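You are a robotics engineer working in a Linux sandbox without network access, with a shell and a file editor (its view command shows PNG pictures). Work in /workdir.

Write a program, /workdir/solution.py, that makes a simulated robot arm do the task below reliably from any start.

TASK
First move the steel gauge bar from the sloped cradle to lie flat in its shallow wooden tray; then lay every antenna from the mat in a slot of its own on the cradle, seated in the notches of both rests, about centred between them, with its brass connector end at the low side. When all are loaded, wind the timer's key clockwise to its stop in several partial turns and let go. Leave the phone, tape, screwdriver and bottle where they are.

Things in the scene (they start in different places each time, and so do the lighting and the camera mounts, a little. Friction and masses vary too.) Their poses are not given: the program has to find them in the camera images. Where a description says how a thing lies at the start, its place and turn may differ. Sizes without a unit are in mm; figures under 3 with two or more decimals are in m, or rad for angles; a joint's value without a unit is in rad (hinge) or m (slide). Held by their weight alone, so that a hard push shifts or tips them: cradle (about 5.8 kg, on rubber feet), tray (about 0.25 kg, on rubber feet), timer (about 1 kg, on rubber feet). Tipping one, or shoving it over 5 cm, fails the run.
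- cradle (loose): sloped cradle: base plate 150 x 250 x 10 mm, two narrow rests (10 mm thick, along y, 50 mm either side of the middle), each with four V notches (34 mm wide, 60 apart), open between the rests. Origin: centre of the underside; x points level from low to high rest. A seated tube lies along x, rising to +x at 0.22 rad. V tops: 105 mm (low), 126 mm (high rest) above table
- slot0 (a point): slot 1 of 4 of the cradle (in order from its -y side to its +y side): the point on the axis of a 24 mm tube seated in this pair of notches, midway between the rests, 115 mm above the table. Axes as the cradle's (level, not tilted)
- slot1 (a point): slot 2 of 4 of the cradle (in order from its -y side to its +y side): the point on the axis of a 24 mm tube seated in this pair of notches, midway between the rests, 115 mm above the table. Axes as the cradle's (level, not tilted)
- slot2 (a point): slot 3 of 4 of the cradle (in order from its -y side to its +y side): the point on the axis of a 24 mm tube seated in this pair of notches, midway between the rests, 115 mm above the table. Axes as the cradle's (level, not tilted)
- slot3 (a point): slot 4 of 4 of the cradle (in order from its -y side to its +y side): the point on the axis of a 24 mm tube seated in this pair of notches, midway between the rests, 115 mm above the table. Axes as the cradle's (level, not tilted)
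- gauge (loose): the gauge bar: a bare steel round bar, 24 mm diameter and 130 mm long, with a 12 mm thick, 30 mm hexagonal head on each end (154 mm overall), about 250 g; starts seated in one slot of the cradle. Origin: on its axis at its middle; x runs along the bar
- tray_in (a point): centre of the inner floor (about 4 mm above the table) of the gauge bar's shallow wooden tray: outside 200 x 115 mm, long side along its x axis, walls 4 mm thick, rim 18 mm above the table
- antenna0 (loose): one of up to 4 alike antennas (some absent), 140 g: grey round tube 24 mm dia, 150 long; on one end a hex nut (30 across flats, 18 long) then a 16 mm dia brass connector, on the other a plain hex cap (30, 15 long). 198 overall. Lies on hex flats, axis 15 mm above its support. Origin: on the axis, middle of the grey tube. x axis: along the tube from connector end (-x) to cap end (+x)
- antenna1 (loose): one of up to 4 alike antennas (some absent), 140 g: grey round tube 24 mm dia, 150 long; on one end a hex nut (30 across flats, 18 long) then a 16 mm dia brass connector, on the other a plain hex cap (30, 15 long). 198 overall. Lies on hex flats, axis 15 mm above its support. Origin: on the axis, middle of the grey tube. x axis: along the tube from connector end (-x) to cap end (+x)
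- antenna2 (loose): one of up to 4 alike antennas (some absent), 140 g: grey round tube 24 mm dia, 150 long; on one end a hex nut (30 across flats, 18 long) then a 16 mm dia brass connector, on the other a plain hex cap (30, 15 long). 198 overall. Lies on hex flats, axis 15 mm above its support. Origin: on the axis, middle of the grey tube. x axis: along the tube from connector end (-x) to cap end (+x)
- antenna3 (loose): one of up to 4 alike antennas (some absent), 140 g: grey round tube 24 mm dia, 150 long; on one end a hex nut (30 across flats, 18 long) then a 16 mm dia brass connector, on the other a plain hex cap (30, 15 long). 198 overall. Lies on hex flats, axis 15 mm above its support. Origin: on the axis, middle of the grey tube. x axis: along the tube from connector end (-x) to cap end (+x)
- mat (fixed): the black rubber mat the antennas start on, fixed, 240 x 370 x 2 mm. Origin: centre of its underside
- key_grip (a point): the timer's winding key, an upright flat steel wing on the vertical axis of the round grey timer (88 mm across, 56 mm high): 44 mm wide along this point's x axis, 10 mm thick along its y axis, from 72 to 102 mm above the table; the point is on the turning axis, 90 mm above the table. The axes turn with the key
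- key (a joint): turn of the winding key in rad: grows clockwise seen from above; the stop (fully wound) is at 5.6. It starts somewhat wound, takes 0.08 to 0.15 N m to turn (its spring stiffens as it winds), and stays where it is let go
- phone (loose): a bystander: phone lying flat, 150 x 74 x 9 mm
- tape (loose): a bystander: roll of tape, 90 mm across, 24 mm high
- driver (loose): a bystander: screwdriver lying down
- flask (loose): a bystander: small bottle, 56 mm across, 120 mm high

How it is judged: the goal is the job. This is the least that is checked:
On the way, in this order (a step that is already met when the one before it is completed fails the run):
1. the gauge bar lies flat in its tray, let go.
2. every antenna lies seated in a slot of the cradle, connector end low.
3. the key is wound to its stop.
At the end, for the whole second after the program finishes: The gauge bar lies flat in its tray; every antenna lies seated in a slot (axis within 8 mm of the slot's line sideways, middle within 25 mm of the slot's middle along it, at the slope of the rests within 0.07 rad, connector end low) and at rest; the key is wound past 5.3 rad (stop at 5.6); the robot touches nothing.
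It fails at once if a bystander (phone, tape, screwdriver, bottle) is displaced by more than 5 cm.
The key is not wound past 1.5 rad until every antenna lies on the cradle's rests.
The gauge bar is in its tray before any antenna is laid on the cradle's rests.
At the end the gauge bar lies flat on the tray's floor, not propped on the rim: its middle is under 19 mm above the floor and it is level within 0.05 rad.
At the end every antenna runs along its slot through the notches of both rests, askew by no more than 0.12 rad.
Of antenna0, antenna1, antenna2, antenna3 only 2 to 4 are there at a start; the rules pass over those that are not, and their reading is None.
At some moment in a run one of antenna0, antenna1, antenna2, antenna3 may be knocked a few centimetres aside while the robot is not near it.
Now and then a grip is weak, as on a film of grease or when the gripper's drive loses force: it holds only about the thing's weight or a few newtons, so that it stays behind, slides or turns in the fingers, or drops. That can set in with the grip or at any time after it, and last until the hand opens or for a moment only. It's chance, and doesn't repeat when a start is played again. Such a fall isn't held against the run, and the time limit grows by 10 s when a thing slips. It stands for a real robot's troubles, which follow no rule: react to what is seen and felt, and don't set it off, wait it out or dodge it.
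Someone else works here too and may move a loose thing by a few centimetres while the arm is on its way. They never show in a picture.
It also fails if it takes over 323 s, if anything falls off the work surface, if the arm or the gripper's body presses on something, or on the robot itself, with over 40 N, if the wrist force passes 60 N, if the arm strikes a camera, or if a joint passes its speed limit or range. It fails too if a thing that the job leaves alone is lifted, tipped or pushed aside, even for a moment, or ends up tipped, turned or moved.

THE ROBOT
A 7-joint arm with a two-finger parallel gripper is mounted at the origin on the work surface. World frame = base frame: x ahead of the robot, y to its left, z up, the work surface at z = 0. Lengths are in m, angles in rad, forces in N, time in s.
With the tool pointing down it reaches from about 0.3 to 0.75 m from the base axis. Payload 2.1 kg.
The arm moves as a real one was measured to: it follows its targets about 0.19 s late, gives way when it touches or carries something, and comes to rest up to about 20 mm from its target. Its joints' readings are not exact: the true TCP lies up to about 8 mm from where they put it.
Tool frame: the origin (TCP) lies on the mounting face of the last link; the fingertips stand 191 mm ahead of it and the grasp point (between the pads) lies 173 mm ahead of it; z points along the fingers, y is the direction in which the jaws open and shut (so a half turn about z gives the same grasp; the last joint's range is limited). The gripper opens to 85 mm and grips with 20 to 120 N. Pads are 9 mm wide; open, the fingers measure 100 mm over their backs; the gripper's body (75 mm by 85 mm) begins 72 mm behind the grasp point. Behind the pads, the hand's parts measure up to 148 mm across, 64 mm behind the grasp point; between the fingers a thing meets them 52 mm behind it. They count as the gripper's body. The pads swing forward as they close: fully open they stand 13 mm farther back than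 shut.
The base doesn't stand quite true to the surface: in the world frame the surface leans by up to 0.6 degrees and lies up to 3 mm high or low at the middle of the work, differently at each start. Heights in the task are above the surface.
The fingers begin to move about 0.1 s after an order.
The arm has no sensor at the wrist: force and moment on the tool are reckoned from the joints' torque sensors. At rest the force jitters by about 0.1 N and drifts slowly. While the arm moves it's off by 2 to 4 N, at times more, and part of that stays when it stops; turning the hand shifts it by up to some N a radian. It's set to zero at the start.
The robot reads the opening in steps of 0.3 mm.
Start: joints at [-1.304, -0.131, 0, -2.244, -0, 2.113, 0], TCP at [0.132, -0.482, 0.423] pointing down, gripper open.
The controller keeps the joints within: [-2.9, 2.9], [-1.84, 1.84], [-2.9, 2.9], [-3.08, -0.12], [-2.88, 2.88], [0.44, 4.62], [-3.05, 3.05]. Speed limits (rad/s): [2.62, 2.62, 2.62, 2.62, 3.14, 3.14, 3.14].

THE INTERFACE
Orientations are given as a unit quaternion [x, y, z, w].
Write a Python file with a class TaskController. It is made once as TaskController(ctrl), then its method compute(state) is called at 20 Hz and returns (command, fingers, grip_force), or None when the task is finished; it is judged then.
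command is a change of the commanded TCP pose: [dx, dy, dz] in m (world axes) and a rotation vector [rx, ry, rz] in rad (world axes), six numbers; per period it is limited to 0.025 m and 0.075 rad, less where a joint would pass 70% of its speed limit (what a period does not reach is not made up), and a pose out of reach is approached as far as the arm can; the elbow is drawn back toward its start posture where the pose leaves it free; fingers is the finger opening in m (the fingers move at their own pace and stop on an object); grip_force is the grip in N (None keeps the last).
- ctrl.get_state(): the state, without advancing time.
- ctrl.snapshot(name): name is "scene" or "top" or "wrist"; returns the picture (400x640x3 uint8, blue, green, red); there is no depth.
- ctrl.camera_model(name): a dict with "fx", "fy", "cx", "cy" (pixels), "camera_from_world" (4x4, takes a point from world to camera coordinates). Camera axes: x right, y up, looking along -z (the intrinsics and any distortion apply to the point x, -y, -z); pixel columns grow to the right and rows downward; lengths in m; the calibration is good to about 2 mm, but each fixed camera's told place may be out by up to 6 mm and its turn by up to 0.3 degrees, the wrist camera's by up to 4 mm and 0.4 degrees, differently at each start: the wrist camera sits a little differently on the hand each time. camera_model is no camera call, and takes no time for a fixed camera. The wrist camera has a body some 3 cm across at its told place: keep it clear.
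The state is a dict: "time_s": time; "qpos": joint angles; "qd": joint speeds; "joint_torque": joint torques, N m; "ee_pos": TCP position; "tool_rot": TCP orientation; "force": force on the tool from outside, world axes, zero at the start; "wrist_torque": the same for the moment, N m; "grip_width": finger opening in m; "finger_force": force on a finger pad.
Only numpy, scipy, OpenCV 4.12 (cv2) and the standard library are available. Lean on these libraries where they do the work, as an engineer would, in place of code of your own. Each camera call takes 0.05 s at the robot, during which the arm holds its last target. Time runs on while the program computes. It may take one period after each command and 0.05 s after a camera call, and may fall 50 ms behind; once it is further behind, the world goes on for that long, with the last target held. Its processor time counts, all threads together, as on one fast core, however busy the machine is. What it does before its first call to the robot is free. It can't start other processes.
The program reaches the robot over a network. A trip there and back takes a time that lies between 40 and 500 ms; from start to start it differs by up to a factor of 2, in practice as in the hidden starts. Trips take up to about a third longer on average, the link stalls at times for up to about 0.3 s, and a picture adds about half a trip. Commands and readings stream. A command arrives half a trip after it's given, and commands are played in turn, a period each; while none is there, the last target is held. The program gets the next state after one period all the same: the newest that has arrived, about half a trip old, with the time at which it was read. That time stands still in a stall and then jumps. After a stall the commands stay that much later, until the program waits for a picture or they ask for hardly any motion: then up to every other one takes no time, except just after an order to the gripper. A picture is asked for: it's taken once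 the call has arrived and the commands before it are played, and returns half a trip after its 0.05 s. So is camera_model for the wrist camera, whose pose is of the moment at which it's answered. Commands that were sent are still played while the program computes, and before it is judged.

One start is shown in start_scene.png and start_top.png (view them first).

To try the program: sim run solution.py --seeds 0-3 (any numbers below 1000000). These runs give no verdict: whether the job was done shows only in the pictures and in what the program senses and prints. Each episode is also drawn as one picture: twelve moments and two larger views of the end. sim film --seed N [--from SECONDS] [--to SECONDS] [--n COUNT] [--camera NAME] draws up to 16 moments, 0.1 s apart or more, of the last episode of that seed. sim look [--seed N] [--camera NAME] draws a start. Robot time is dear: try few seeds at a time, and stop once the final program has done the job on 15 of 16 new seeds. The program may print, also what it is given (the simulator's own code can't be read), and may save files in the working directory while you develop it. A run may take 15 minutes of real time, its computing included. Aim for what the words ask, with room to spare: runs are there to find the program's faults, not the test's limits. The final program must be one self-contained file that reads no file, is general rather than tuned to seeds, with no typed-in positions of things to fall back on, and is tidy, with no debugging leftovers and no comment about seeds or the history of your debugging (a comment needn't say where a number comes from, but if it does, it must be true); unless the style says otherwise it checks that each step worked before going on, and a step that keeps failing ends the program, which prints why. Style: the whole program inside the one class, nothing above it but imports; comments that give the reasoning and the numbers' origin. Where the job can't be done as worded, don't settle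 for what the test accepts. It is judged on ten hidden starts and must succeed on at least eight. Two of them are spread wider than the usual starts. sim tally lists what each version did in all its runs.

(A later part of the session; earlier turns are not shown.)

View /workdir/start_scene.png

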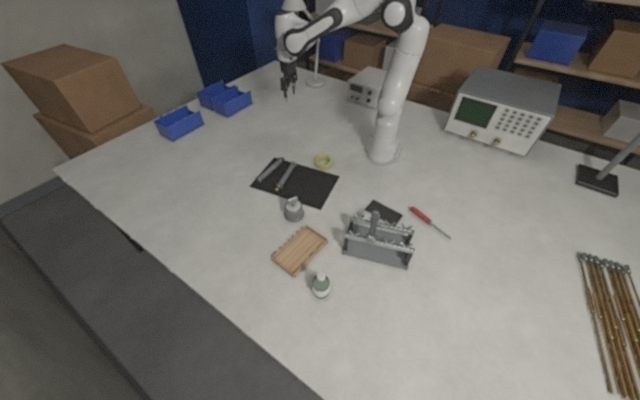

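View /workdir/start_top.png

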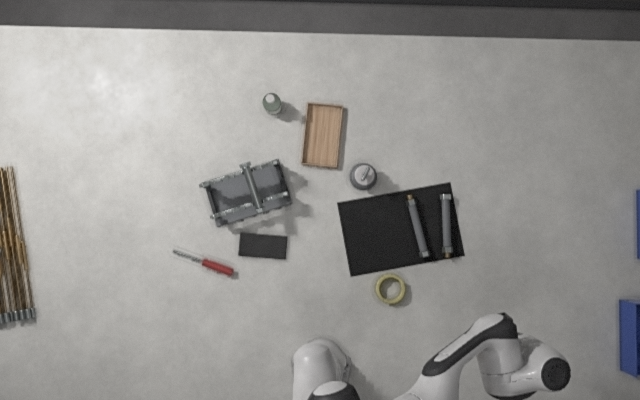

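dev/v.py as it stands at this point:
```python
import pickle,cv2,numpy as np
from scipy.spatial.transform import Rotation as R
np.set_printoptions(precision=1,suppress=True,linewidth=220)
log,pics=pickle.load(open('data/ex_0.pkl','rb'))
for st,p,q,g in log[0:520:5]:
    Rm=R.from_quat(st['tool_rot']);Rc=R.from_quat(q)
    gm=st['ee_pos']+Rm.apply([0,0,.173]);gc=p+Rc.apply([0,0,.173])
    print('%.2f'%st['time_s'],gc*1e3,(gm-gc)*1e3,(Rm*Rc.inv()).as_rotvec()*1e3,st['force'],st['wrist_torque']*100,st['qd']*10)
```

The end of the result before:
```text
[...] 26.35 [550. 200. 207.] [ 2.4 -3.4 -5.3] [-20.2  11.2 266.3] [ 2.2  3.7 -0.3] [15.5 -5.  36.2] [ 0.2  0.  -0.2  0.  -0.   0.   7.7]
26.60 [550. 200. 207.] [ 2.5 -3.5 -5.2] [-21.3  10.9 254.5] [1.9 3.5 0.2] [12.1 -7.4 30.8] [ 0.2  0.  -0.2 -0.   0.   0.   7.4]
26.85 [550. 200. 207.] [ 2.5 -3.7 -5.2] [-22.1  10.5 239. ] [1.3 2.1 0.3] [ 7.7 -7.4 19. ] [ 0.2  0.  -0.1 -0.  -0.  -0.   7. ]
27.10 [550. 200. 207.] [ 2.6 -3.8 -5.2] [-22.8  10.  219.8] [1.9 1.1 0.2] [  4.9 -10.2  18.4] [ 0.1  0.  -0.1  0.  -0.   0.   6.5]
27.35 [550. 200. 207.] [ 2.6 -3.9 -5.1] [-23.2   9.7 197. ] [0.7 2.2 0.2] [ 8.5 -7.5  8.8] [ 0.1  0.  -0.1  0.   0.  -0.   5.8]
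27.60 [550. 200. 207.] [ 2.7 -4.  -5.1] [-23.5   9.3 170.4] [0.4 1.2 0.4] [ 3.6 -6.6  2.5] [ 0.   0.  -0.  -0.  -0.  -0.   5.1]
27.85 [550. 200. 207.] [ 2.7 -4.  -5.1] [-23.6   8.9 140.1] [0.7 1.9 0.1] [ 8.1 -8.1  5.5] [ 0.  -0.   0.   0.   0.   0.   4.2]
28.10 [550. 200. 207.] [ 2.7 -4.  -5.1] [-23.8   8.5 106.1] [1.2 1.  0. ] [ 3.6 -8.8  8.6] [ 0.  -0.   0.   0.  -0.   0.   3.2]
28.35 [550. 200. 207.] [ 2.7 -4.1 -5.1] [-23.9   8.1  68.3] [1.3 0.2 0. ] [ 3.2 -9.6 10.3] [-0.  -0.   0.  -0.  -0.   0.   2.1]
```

```bash
cd /workdir; cat > dev/v.py <<'E'
import pickle,cv2,numpy as np
from scipy.spatial.transform import Rotation as R
np.set_printoptions(precision=3,suppress=True,linewidth=220)
log,pics=pickle.load(open('data/ex_0.pkl','rb'))
t7=np.array([l[0]['joint_torque'][6] for l in log]);qd=np.array([l[0]['qd'][6] for l in log]);t=np.array([l[0]['time_s'] for l in log])
for i in range(0,len(log)-10,10): print('%.1f qd7 %.2f t7 %.3f sd %.3f'%(t[i],qd[i:i+10].mean(),t7[i:i+10].mean(),t7[i:i+10].std()), log[i][0]['grip_width'],log[i][0]['finger_force'])
# triangulation
w=[p for p in pics if p[0]=='wrist']
def P(m): return np.array([[m['fx'],0,m['cx']],[0,m['fy'],m['cy']],[0,0,1]])@np.diag([1,-1,-1])@m['camera_from_world'][:3]
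def back(i,uv,z):
    A=P(w[i][2]);M=np.c_[A[:,:2],A[:,2]*z+A[:,3]];x=np.linalg.solve(M,[*uv,1]);return x[:2]/x[2]
a=back(7,(505/2.4,50/2.4),.012);b=back(7,(795/2.4,668/2.4),.012);print(a,b,np.linalg.norm(a-b))
E
python3 dev/v.py
```

```text
0.1 qd7 -0.01 t7 -0.234 sd 0.171 0.085536 0.0
1.2 qd7 -0.20 t7 -0.453 sd 0.043 0.08496000000000001 0.0
1.7 qd7 -0.33 t7 -0.365 sd 0.063 0.08496000000000001 0.0
2.2 qd7 -0.34 t7 -0.266 sd 0.072 0.08496000000000001 0.0
2.7 qd7 -0.24 t7 -0.145 sd 0.070 0.08496000000000001 0.0
3.2 qd7 -0.05 t7 -0.041 sd 0.044 0.08496000000000001 0.0
3.7 qd7 -0.00 t7 0.038 sd 0.032 0.08496000000000001 0.0
4.2 qd7 -0.00 t7 0.033 sd 0.026 0.08496000000000001 0.0
5.0 qd7 0.05 t7 0.395 sd 0.349 0.08496000000000001 0.0
5.5 qd7 0.32 t7 0.737 sd 0.084 0.08496000000000001 0.0
6.0 qd7 0.00 t7 0.684 sd 0.057 0.08496000000000001 0.0
6.5 qd7 -0.00 t7 0.717 sd 0.026 0.08496000000000001 0.0
7.0 qd7 0.00 t7 0.715 sd 0.042 0.08496000000000001 0.0
7.7 qd7 0.36 t7 0.814 sd 0.086 0.08496000000000001 0.0
8.2 qd7 0.41 t7 0.739 sd 0.090 0.08496000000000001 0.0
8.7 qd7 0.01 t7 0.650 sd 0.058 0.08496000000000001 0.0
9.2 qd7 -0.00 t7 0.661 sd 0.027 0.08496000000000001 0.0
9.7 qd7 0.00 t7 0.644 sd 0.031 0.08496000000000001 0.0
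10.5 qd7 -0.00 t7 0.384 sd 0.161 0.08496000000000001 0.0
11.0 qd7 0.00 t7 0.159 sd 0.060 0.08496000000000001 0.0
11.5 qd7 -0.00 t7 0.153 sd 0.029 0.08496000000000001 0.0
12.0 qd7 0.00 t7 0.141 sd 0.031 0.08496000000000001 0.0
12.8 qd7 0.16 t7 0.664 sd 0.260 0.08496000000000001 0.0
13.3 qd7 0.41 t7 0.779 sd 0.064 0.08496000000000001 0.0
13.8 qd7 0.12 t7 0.772 sd 0.059 0.08496000000000001 0.0
14.3 qd7 0.00 t7 0.730 sd 0.041 0.08496000000000001 0.0
14.8 qd7 -0.00 t7 0.712 sd 0.038 0.08496000000000001 0.0
15.3 qd7 -0.00 t7 0.672 sd 0.019 0.08496000000000001 0.0
16.1 qd7 -0.00 t7 0.670 sd 0.067 0.08496000000000001 0.0
16.6 qd7 0.00 t7 0.692 sd 0.040 0.08496000000000001 0.0
17.1 qd7 -0.00 t7 0.699 sd 0.022 0.08496000000000001 0.0
17.6 qd7 0.00 t7 0.563 sd 0.243 0.08496000000000001 0.0
18.3 qd7 -0.34 t7 -0.141 sd 0.039 0.08496000000000001 0.0
18.8 qd7 -0.67 t7 -0.141 sd 0.046 0.08496000000000001 0.0
19.3 qd7 -0.79 t7 -0.082 sd 0.058 0.08496000000000001 0.0
19.8 qd7 -0.72 t7 -0.086 sd 0.043 0.08496000000000001 0.0
20.3 qd7 -0.47 t7 -0.115 sd 0.057 0.08496000000000001 0.0
20.8 qd7 -0.10 t7 -0.118 sd 0.061 0.08496000000000001 0.0
21.3 qd7 -0.00 t7 -0.169 sd 0.025 0.08496000000000001 0.0
21.8 qd7 -0.00 t7 -0.159 sd 0.029 0.08496000000000001 0.0
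22.3 qd7 -0.00 t7 0.021 sd 0.203 0.08496000000000001 0.0
23.1 qd7 0.18 t7 0.821 sd 0.054 0.08496000000000001 0.0
23.6 qd7 0.43 t7 0.834 sd 0.064 0.08496000000000001 0.0
24.1 qd7 0.59 t7 0.934 sd 0.034 0.08496000000000001 0.0
24.6 qd7 0.71 t7 0.928 sd 0.060 0.08496000000000001 0.0
25.1 qd7 0.77 t7 0.976 sd 0.041 0.08496000000000001 0.0
25.6 qd7 0.80 t7 0.909 sd 0.083 0.08496000000000001 0.0
26.1 qd7 0.77 t7 0.777 sd 0.071 0.08496000000000001 0.0
26.6 qd7 0.70 t7 0.671 sd 0.070 0.08496000000000001 0.0
27.1 qd7 0.59 t7 0.565 sd 0.053 0.08496000000000001 0.0
27.6 qd7 0.43 t7 0.504 sd 0.031 0.08496000000000001 0.0
28.1 qd7 0.22 t7 0.521 sd 0.061 0.08496000000000001 0.0
28.6 qd7 0.03 t7 0.447 sd 0.037 0.08496000000000001 0.0
29.1 qd7 0.00 t7 0.442 sd 0.033 0.08496000000000001 0.0
29.6 qd7 0.00 t7 0.478 sd 0.027 0.08496000000000001 0.0
30.7 qd7 0.00 t7 0.435 sd 0.022 0.08496000000000001 0.0
31.2 qd7 0.00 t7 0.446 sd 0.043 0.059904 0.0
32.0 qd7 0.00 t7 0.394 sd 0.034 0.059904 0.0
32.5 qd7 0.00 t7 0.349 sd 0.032 0.040032 0.0
33.3 qd7 0.00 t7 0.332 sd 0.022 0.040032 0.0
33.8 qd7 0.00 t7 0.353 sd 0.033 0.023904 0.0
34.5 qd7 -0.00 t7 0.345 sd 0.026 0.023904 0.0
[0.637 0.072] [0.543 0.298] 0.24488934272407015
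```

```bash
cd /workdir; cat > dev/snap.py <<'E'
import numpy as np, pickle, zlib
class TaskController:
    def __init__(s, c):
        s.c=c; s.pics=[]; s.k=0
        for n in ('top','wrist'): s.snap(n)
    def snap(s,n):
        c=s.c; im=c.snapshot(n); t=c.get_state()['time_s']; m=c.camera_model(n); st=c.get_state(); s.pics.append((n,im,m,dict(st)))
        if n=='wrist': print('trip',st['time_s']-t)
    def compute(s,st):
        s.k+=1
        if s.k<22: return np.zeros(6),0.0,20
        s.snap('wrist')
        tag='%08x'%zlib.crc32(s.pics[0][1].tobytes()); print(tag)
        pickle.dump(s.pics,open('/workdir/data/snap_%s.pkl'%tag,'wb'))
E
time sim run dev/snap.py --seeds 0-11 | grep -v -e peaks -e printed -e drawn | paste - - - -
```

```text
seed 0: ran (3.33 s)	    trip 0.12500000000000006	    trip 0.1333000000000002	    98478e84
seed 1: ran (3.08 s)	    trip 0.09160000000000001	    trip 0.09160000000000013	    131ef214
seed 2: ran (3.42 s)	    trip 0.1417	    trip 0.14169999999999972	    5129358c
seed 3: ran (3.03 s)	    trip 0.08339999999999997	    trip 0.08339999999999992	    49650b13
seed 4: ran (3.12 s)	    trip 0.08329999999999999	    trip 0.09169999999999989	    65f1c476
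seed 5: ran (3.35 s)	    trip 0.12500000000000006	    trip 0.13329999999999997	    fc99a98d
seed 6: ran (3.4 s)	    trip 0.13330000000000003	    trip 0.14160000000000017	    a9906893
seed 7: ran (3.08 s)	    trip 0.0917	    trip 0.09170000000000011	    877020c3
seed 8: ran (3.28 s)	    trip 0.11670000000000003	    trip 0.11670000000000003	    f8a23aaf
seed 9: ran (3.25 s)	    trip 0.11670000000000003	    trip 0.11670000000000003	    4fb3384c
seed 10: ran (3.09 s)	    trip 0.0917	    trip 0.09169999999999989	    028732b2
seed 11: ran (3.48 s)	    trip 0.15000000000000002	    trip 0.15000000000000013	    d02fe57c
12 run			

real	0m28.648s
user	0m0.021s
sys	0m0.018s
```

```bash
cd /workdir; i=0; for t in 98478e84 131ef214 5129358c 49650b13 65f1c476 fc99a98d a9906893 877020c3 f8a23aaf 4fb3384c 028732b2 d02fe57c; do mv data/snap_$t.pkl data/snap_$i.pkl; i=$((i+1)); done
cat > dev/v.py <<'E'
import pickle,cv2,numpy as np
from scipy.spatial.transform import Rotation as R
np.set_printoptions(precision=4,suppress=True,linewidth=220)
D=[pickle.load(open(f'data/snap_{i}.pkl','rb')) for i in range(12)]
for d in D:
    n,im,m,st=d[1]
    T=np.eye(4);T[:3,:3]=R.from_quat(st['tool_rot']).as_matrix();T[:3,3]=st['ee_pos']
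    X=np.linalg.inv(T)@np.linalg.inv(m['camera_from_world'])
    print(X[:3,3],R.from_matrix(X[:3,:3]).as_rotvec(),m['fx'],m['cx'],m['cy'],d[0][2]['fx'],np.linalg.inv(d[0][2]['camera_from_world'])[:3,3])
z=lambda im:cv2.resize(cv2.convertScaleAbs(im[240:400,160:480],alpha=1.7),None,fx=2.5,fy=2.5,interpolation=cv2.INTER_CUBIC)
cv2.imwrite('m.png',np.vstack([np.hstack([z(D[i][1][1]),z(D[i][2][1])]) for i in (1,2,7)]))
cv2.imwrite('m2.png',np.vstack([np.hstack([D[i][0][1],D[i+1][0][1]]) for i in (6,8,10)]))
E
python3 dev/v.py
```

View /workdir/m.png

View /workdir/m2.png

```text
[-0.0846  0.0065  0.0186] [ 2.0592 -2.0589 -0.3132] 401.41174807617324 318.48338495987184 203.62489665530157 547.1862628992237 [ 0.4074 -0.0268  1.7479]
[-0.0846  0.0065  0.0186] [ 2.0592 -2.059  -0.3131] 401.41174807617324 318.48338495987184 203.62489665530157 547.1862628992237 [ 0.4042 -0.0055  1.7674]
[-0.0846  0.0064  0.0186] [ 2.0592 -2.0589 -0.3132] 401.41174807617324 318.48338495987184 203.62489665530157 547.1862628992237 [ 0.3979 -0.0018  1.7709]
[-0.0846  0.0064  0.0186] [ 2.0591 -2.059  -0.3132] 401.41174807617324 318.48338495987184 203.62489665530157 547.1862628992237 [ 0.3964 -0.0114  1.7688]
[-0.0846  0.0065  0.0186] [ 2.0592 -2.0589 -0.3131] 401.41174807617324 318.48338495987184 203.62489665530157 547.1862628992237 [ 0.401  -0.0165  1.7736]
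[-0.0846  0.0064  0.0186] [ 2.0591 -2.059  -0.3131] 401.41174807617324 318.48338495987184 203.62489665530157 547.1862628992237 [ 0.3998 -0.0097  1.7566]
[-0.0846  0.0064  0.0186] [ 2.0591 -2.059  -0.3131] 401.41174807617324 318.48338495987184 203.62489665530157 547.1862628992237 [ 0.4392 -0.0237  1.763 ]
[-0.0846  0.0064  0.0186] [ 2.0591 -2.0589 -0.3132] 401.41174807617324 318.48338495987184 203.62489665530157 547.1862628992237 [ 0.3782 -0.0301  1.7509]
[-0.0846  0.0064  0.0186] [ 2.0592 -2.0589 -0.3131] 401.41174807617324 318.48338495987184 203.62489665530157 547.1862628992237 [0.4276 0.0034 1.7624]
[-0.0846  0.0064  0.0186] [ 2.0591 -2.059  -0.3132] 401.41174807617324 318.48338495987184 203.62489665530157 547.1862628992237 [ 0.4118 -0.0009  1.7712]
[-0.0846  0.0065  0.0186] [ 2.0592 -2.0589 -0.3132] 401.41174807617324 318.48338495987184 203.62489665530157 547.1862628992237 [ 0.4385 -0.023   1.7788]
[-0.0846  0.0064  0.0186] [ 2.0592 -2.059  -0.3132] 401.41174807617324 318.48338495987184 203.62489665530157 547.1862628992237 [ 0.3896 -0.0088  1.7736]
```

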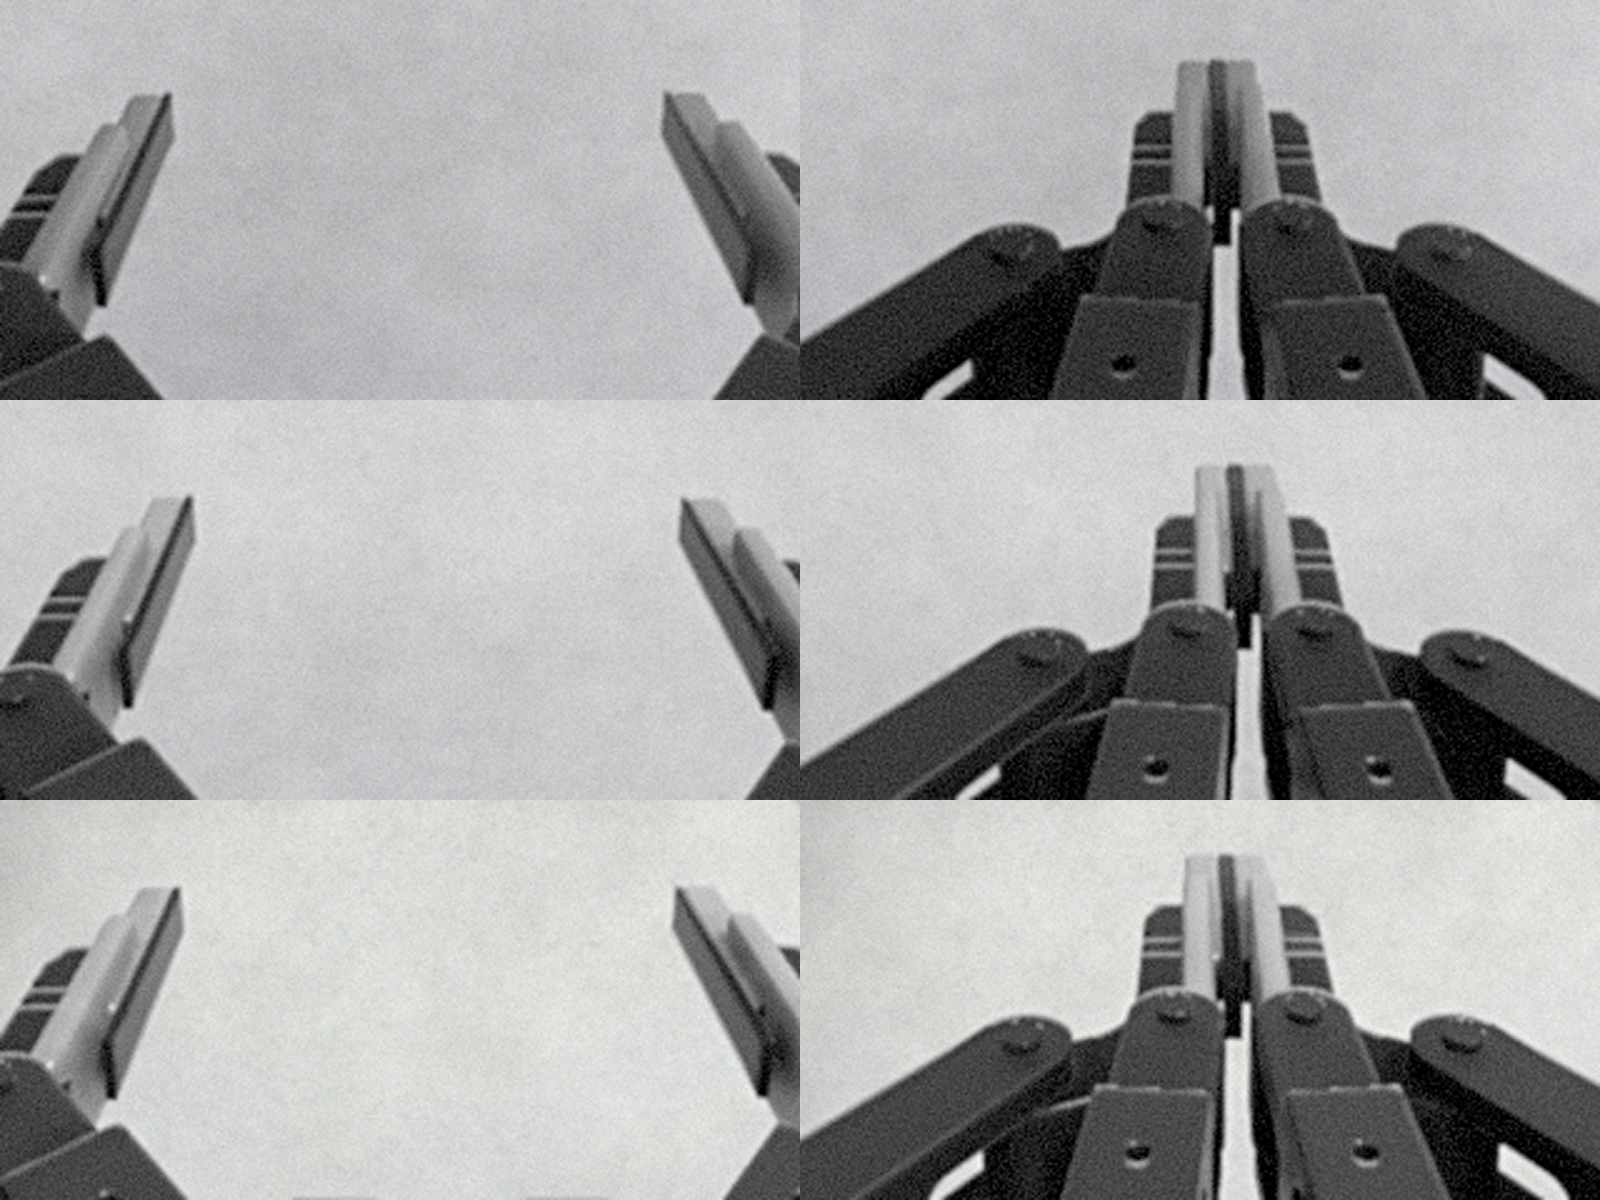

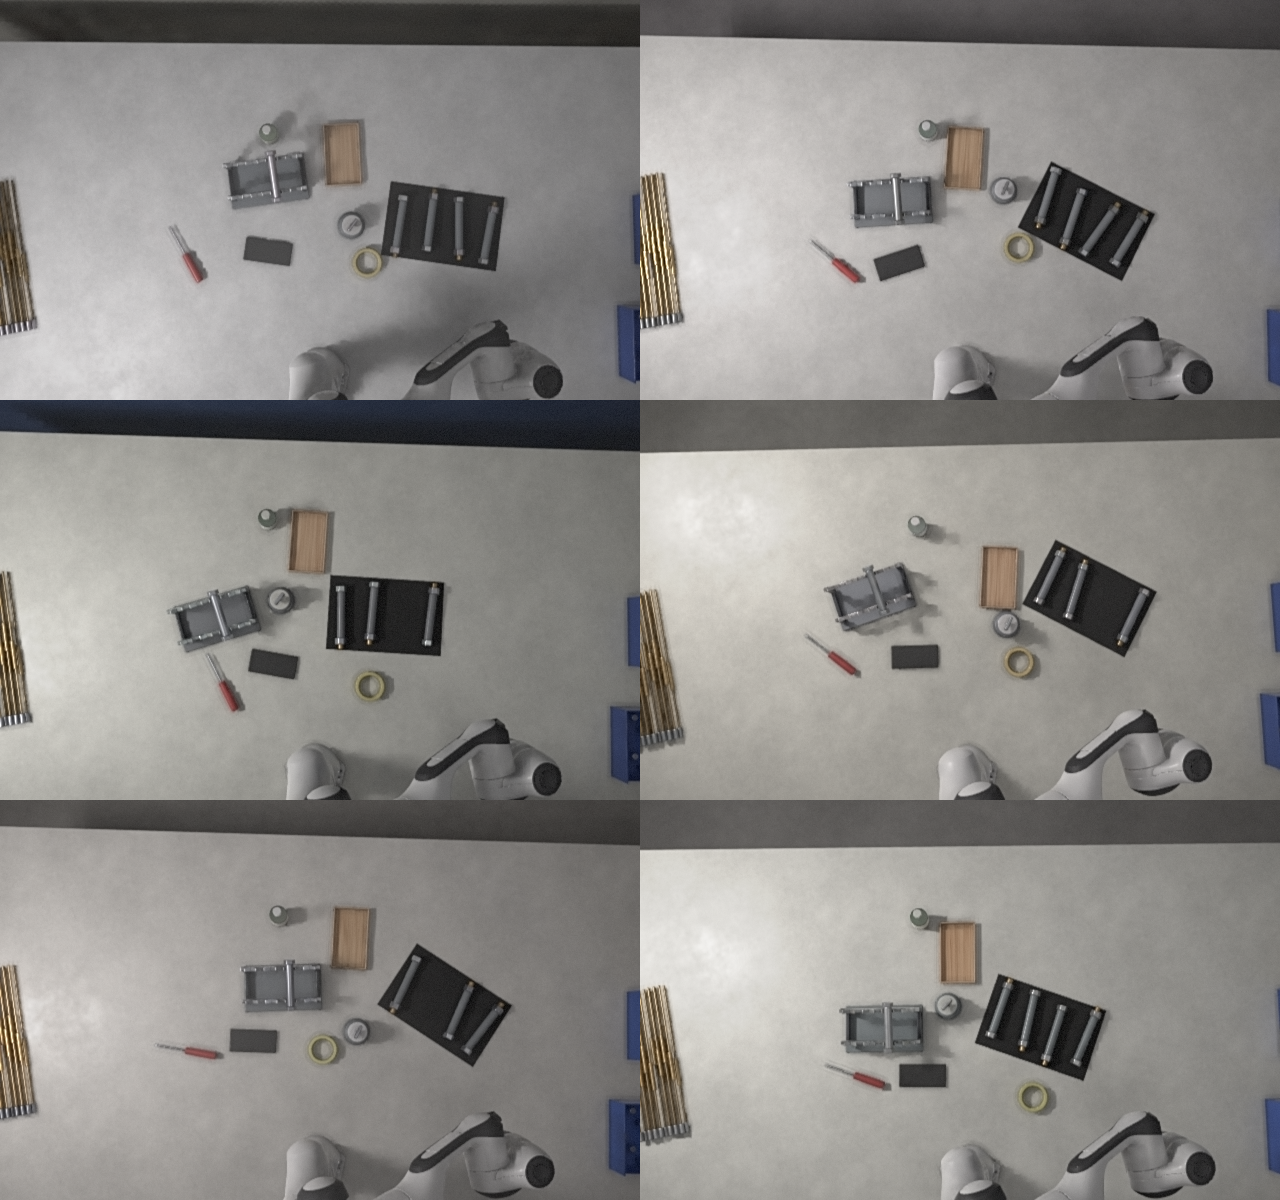

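```bash
cd /workdir; cat > dev/core.py <<'E'
import cv2
import numpy as np
from scipy.spatial.transform import Rotation


class TaskController:
    class Shape:
        """A thing as a union of convex prisms, with points sampled along their edges."""

        def __init__(self, prisms, step=0.005):
            planes, self.first, points, tangents, sides = [], [], [], [], []
            for section, extent, rounded in prisms:
                n, base = len(section), len(planes)
                self.first.append(base)
                middle = section.mean(0) + extent / 2
                faces = [(np.cross(section[(i + 1) % n] - section[i], extent), section[i]) for i in range(n)]
                cap = np.cross(section[1] - section[0], section[2] - section[1])
                for normal, on in faces + [(cap, section[0]), (cap, section[0] + extent)]:
                    normal = normal / np.linalg.norm(normal) * np.sign(normal @ (on - middle))
                    planes.append([*normal, -normal @ on])
                for i in range(n):
                    rim = section[(i + 1) % n] - section[i]
                    between = (base + i, base + (i - 1) % n) if rounded else (-1, -1)
                    for start, run, side in ((section[i], rim, (-1, -1)), (section[i] + extent, rim, (-1, -1)),
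                                             (section[i], extent, between)):
                        length = np.linalg.norm(run)
                        count = max(round(length / step), 1)
                        points += [start + run * (k + 0.5) / count for k in range(count)]
                        tangents += [run / length] * count
                        sides += [side] * count
            self.planes, self.points = np.array(planes), np.array(points)
            self.tangents, self.sides = np.array(tangents), np.array(sides)

        def hides(self, eye, points):
            """Which sight lines pass through a prism (shrunk 0.2 mm, so that its own front edges show)."""
            at_eye = (self.planes[:, :3] @ eye + self.planes[:, 3] + 0.0002).astype(np.float32)
            at_end = (points @ self.planes[:, :3].T + self.planes[:, 3] + 0.0002).astype(np.float32)
            crossing = at_eye / (at_eye - at_end + 1e-12)
            enter = np.where(at_eye > 0, np.where(at_end < 0, crossing, 2), 0)
            leave = np.where((at_eye <= 0) & (at_end > 0), crossing, 1)
            return (np.maximum.reduceat(enter, self.first, 1) < np.minimum.reduceat(leave, self.first, 1)).any(1)

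        def outline(self, eye):
            """Edge points and tangents that show from eye; a rounded side shows its silhouette only."""
            front = self.planes[:, :3] @ eye + self.planes[:, 3] > 0
            keep = np.flatnonzero((self.sides[:, 0] < 0) | (front[self.sides[:, 0]] != front[self.sides[:, 1]]))
            keep = keep[~self.hides(eye, self.points[keep])]
            return self.points[keep], self.tangents[keep]

        def distance(self, points):
            """Lower bound of each point's distance from the shape, negative inside."""
            return np.maximum.reduceat(points @ self.planes[:, :3].T + self.planes[:, 3], self.first, 1).min(1)

    class View:
        """A picture with its camera, in which shapes are found by matching their edges."""

        def __init__(self, image, model, pose, screens=()):
            self.image, self.pose, self.screens = image, pose, list(screens)
            lens = np.array([[model["fx"], 0, model["cx"]], [0, model["fy"], model["cy"]], [0, 0, 1]])
            self.matrix = lens @ np.diag([1.0, -1.0, -1.0]) @ np.linalg.inv(pose)[:3]
            self.focal = model["fx"]
            # The square root evens out edge contrast between lit and shaded parts.
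            root = cv2.GaussianBlur(np.sqrt(image.astype(np.float32)), (0, 0), 0.8)
            layers = cv2.transform(root, np.float32([[1 / 3, 1 / 3, 1 / 3], [-0.5, 0, 0.5]]))
            dx, dy = (cv2.Sobel(layers, cv2.CV_32F, *order, scale=1 / 8) for order in ((1, 0), (0, 1)))
            size = cv2.magnitude(dx, dy)
            grey = size[..., 0] >= size[..., 1]
            self.gradient = cv2.merge([np.where(grey, d[..., 0], d[..., 1]) for d in (dx, dy)])
            self.responses = {}

        def project(self, points):
            image = points @ self.matrix[:, :3].T + self.matrix[:, 3]
            return image[..., :2] / np.maximum(image[..., 2:], 0.01)

        def edges(self, shape, pose):
            """World points, pixels and pixel normals of the edges that this view would show of shape at pose."""
            eye = self.pose[:3, 3]
            points, tangents = shape.outline((eye - pose[:3, 3]) @ pose[:3, :3])
            points, tangents = points @ pose[:3, :3].T + pose[:3, 3], tangents @ pose[:3, :3].T
            pixels = self.project(points)
            keep = ((pixels > 3) & (pixels < np.array(self.image.shape[1::-1]) - 4)).all(1)
            for screen, at in self.screens:
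                keep &= ~screen.hides((eye - at[:3, 3]) @ at[:3, :3], (points - at[:3, 3]) @ at[:3, :3])
            along = self.project(points[keep] + 1e-4 * tangents[keep]) - pixels[keep]
            normals = along[:, ::-1] * [-1, 1] / (np.linalg.norm(along, axis=1, keepdims=True) + 1e-12)
            return points[keep], pixels[keep], normals

        def profile(self, pixels, normals, reach):
            """Strength of edges lying square to each normal, from -reach to reach pixels along it."""
            at = (pixels[:, None] + np.arange(-reach, reach + 1)[:, None] * normals[:, None]).astype(np.float32)
            gradient = cv2.remap(self.gradient, at, None, cv2.INTER_LINEAR)
            across = np.abs((gradient * normals[:, None]).sum(2))
            return across * (across / (np.linalg.norm(gradient, axis=2) + 1e-6)) ** 6

        @staticmethod
        def saturate(strength):
            """0 to 1: pixel noise gives about 0.05 and a plain edge over 0.3."""
            return strength ** 2 / (strength ** 2 + 0.15 ** 2)

        def score(self, shape, pose):
            points, pixels, normals = self.edges(shape, pose)
            if len(points) < 12:
                return 0.0
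            return float(self.saturate(self.profile(pixels, normals, 1).max(1)).mean())

        def response(self, slack):
            """Per edge direction (8 of them), how strong an edge lies within slack pixels."""
            if slack not in self.responses:
                size, angle = cv2.cartToPolar(*cv2.split(self.gradient))
                strength, turn = self.saturate(size), angle * (8 / np.pi)
                lower = turn.astype(np.uint8) % 8
                maps = []
                for k in range(8):
                    near = strength * ((lower == k) | (lower == (k - 1) % 8))
                    spread = cv2.dilate(near, np.ones((slack | 1,) * 2, np.uint8))
                    maps.append(cv2.GaussianBlur(spread, (0, 0), 0.5 * slack))
                self.responses[slack] = np.array(maps)
            return self.responses[slack]

        def search(self, shape, poses, shifts, step):
            """Try each pose at each shift (step apart); give the distinct matches, best first."""
            depth = np.linalg.norm(poses[0][:3, 3] - self.pose[:3, 3])
            maps = self.response(int(np.clip(round(0.6 * step * self.focal / depth), 1, 6)))
            scores = np.zeros((len(poses), len(shifts)))
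            for i, pose in enumerate(poses):
                points, _, normals = self.edges(shape, pose)
                if len(points) >= 12:
                    some = np.linspace(0, len(points) - 1, min(len(points), 160)).astype(int)
                    direction = np.rint(np.arctan2(normals[some, 1], normals[some, 0]) * 8 / np.pi).astype(int) % 8
                    pixels = np.rint(self.project(points[some] + shifts[:, None])).astype(int)
                    scores[i] = maps[direction, pixels[..., 1].clip(0, maps.shape[1] - 1),
                                     pixels[..., 0].clip(0, maps.shape[2] - 1)].mean(1)
            given = []
            for index in np.argsort(-scores, axis=None)[:3000]:
                pose = poses[index // len(shifts)].copy()
                pose[:3, 3] += shifts[index % len(shifts)]
                ends = pose[:3, 3] + np.outer([-0.07, 0.07], pose[:3, 0])
                if all(np.abs(ends - other).max() > 2.2 * step for other in given):
                    given.append(ends)
                    yield pose

    @staticmethod
    def pose(at=(0, 0, 0), yaw=0.0, rise=0.0, roll=0.0):
        """A frame whose x axis heads at yaw and climbs at rise."""
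        frame = np.eye(4)
        frame[:3, :3] = Rotation.from_euler("ZYX", [yaw, -rise, roll]).as_matrix()
        frame[:3, 3] = at
        return frame

    @staticmethod
    def box(x, y, z):
        """Prism from ranges in mm."""
        section = [(x[0], y[0], z[0]), (x[1], y[0], z[0]), (x[1], y[1], z[0]), (x[0], y[1], z[0])]
        return np.array(section) / 1000, np.array([0, 0, z[1] - z[0]]) / 1000, False

    @staticmethod
    def rod(axis, span, radius, corners=24):
        """Round or hexagonal prism about the x (0) or z (2) axis, in mm; a hexagon has a flat on top."""
        turn = np.arange(corners) * 2 * np.pi / corners
        section = np.c_[np.full(corners, span[0]), radius * np.cos(turn), radius * np.sin(turn)]
        return np.roll(section, axis, 1) / 1000, np.eye(3)[axis] * (span[1] - span[0]) / 1000, corners > 6

    def refine(self, views, shape, pose, freedom, reaches=(6, 4, 3, 2, 2)):
        """Gauss-Newton fit of a shape's edges to the nearest picture edges."""
        start, pose, weight = pose, pose.copy(), 1 / np.array(freedom) ** 2
        for reach in reaches:
            drift = np.linalg.inv(start) @ pose
            normal_matrix = np.diag(weight)
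            pull = -weight * np.r_[drift[:3, 3], Rotation.from_matrix(drift[:3, :3]).as_rotvec()]
            for view in views:
                points, pixels, normals = view.edges(shape, pose)
                if len(points) < 12:
                    continue
                strength = view.profile(pixels, normals, reach + 1)
                inner, offsets = strength[:, 1:-1], np.arange(-reach, reach + 1)
                merit = view.saturate(inner) * (inner >= strength[:, :-2]) * (inner >= strength[:, 2:])
                merit = merit * np.exp(-0.5 * (offsets / reach) ** 2)
                rows, best = np.arange(len(points)), merit.argmax(1)
                before, peak, after = (strength[rows, best + k] for k in range(3))
                miss = offsets[best] + np.clip(0.5 * (after - before) / (2 * peak - before - after + 1e-6), -0.5, 0.5)
                # Neighbouring samples err together, so each counts as good to 2 pixels only.
                trust = merit[rows, best] / (1 + (2 * miss / reach) ** 2) / 2.0 ** 2
                moves = [np.broadcast_to(axis, points.shape) for axis in pose[:3, :3].T]
                moves += [np.cross(axis, points - pose[:3, 3]) for axis in pose[:3, :3].T]
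                jacobian = ((view.project(points + 1e-5 * np.array(moves)) - pixels) * normals).sum(2) / 1e-5
                normal_matrix += (jacobian * trust) @ jacobian.T
                pull += (jacobian * trust) @ miss
            change = np.linalg.solve(normal_matrix, pull)
            pose[:3, 3] += pose[:3, :3] @ change[:3]
            pose[:3, :3] = pose[:3, :3] @ Rotation.from_rotvec(change[3:]).as_matrix()
        return pose, float(np.mean([view.score(shape, pose) for view in views]))
E
cat > dev/geo.py <<'E'
import sys,pickle,cv2,numpy as np,itertools,time
sys.path.insert(0,'dev')
from core import *
np.set_printoptions(precision=4,suppress=True,linewidth=220)
C=TaskController; c=C()
def mk(p): return C.View(p[1],p[2],np.linalg.inv(p[2]['camera_from_world']))
def draw(v,items,k=2.4,gain=1.4):
    im=cv2.resize(cv2.convertScaleAbs(v.image,alpha=gain),None,fx=k,fy=k,interpolation=cv2.INTER_CUBIC)
    for sh,po in items:
        for p in v.edges(sh,po)[1]: cv2.circle(im,tuple(np.rint(((p+.5)*k-.5)*4).astype(int)),4,(0,0,255),-1,cv2.LINE_AA,2)
    return im
def cradle(bz=(0,10),bar=(-14,-4),py=(113,125),px=5,by=125,t=3,vz=-17):
    P=[C.box((-75,75),(-125,125),bz)]
    for x,top in((-50,105),(50,126)):
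        v=top+vz
        P.append(C.box((x-5,x+5),(-by,by),(v+bar[0],v+bar[1])))
        for s in(-1,1):
            P.append(C.box((x-px,x+px),(s*py[0],s*py[1]),(10,v+bar[0])))
            for y in(-90,-30,30,90):
                d=t/2**.5
                sec=[(x-5,y,v),(x-5,y+17*s,v+17),(x-5,y+(17+d)*s,v+17-d),(x-5,y+d*s,v-d)]
                P.append((np.array(sec)/1000,np.array([.01,0,0]),False))
    return C.Shape(P)
def grid(r,s):
    a=np.arange(-r,r+1e-6,s);return np.array([(x,y,0) for x in a for y in a])
if __name__=='__main__':
    log,pics=pickle.load(open('data/ex_0.pkl','rb'));w=[mk(p) for p in pics if p[0]=='wrist']
    sh=cradle();out=[]
    for i in(5,7,12):
        v=w[i];t0=time.time()
        cand=v.search(sh,[C.pose((.66,.21,0),.39+a+f) for a in np.arange(-.2,.21,.04) for f in(0,np.pi)],grid(.04,.004),.004)
        res=[c.refine([v],sh,p,(.02,.02,.01,.015,.015,.2)) for p in itertools.islice(cand,4)]
        print(time.time()-t0)
        for p,s in res: print(p[:3,3],Rotation.from_matrix(p[:3,:3]).as_euler('ZYX'),s)
        out.append(draw(v,[(sh,max(res,key=lambda r:r[1])[0])]))
    cv2.imwrite('m.png',np.vstack([out[1][:,:900],out[2][:,636:]]))
E
python3 dev/geo.py
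```

View /workdir/m.png

```text
0.25115060806274414
[0.664  0.2104 0.0019] [ 0.4009 -0.0052  0.0123] 0.5063143015221644
[0.6658 0.2023 0.0021] [ 0.4141  0.0148 -0.0056] 0.4663591083415591
[0.6584 0.2077 0.0029] [ 0.4654 -0.0053  0.0105] 0.4602998407352074
[ 0.6604  0.2166 -0.0011] [ 0.4199  0.0167 -0.0095] 0.4268933076294971
0.27373814582824707
[0.6633 0.2164 0.0031] [ 0.3943  0.0064 -0.0125] 0.48620804627973147
[0.6712 0.1964 0.0033] [0.3894 0.0059 0.0009] 0.38836745379468635
[ 0.6604  0.2247 -0.001 ] [ 0.3504  0.0052 -0.0023] 0.37566123184618105
[ 0.6609  0.2219 -0.0015] [-2.7534  0.0058  0.004 ] 0.3880443171471447
0.27855920791625977
[0.6568 0.2105 0.0028] [0.3944 0.0206 0.0012] 0.47923345071666323
[0.6673 0.2148 0.0031] [-2.7587  0.0068 -0.0021] 0.44962198615267207
[0.6492 0.2258 0.0026] [0.3906 0.0274 0.0195] 0.4493898873541814
[ 0.651   0.2216 -0.0013] [-2.7467 -0.0112  0.0054] 0.41739223149277077
```

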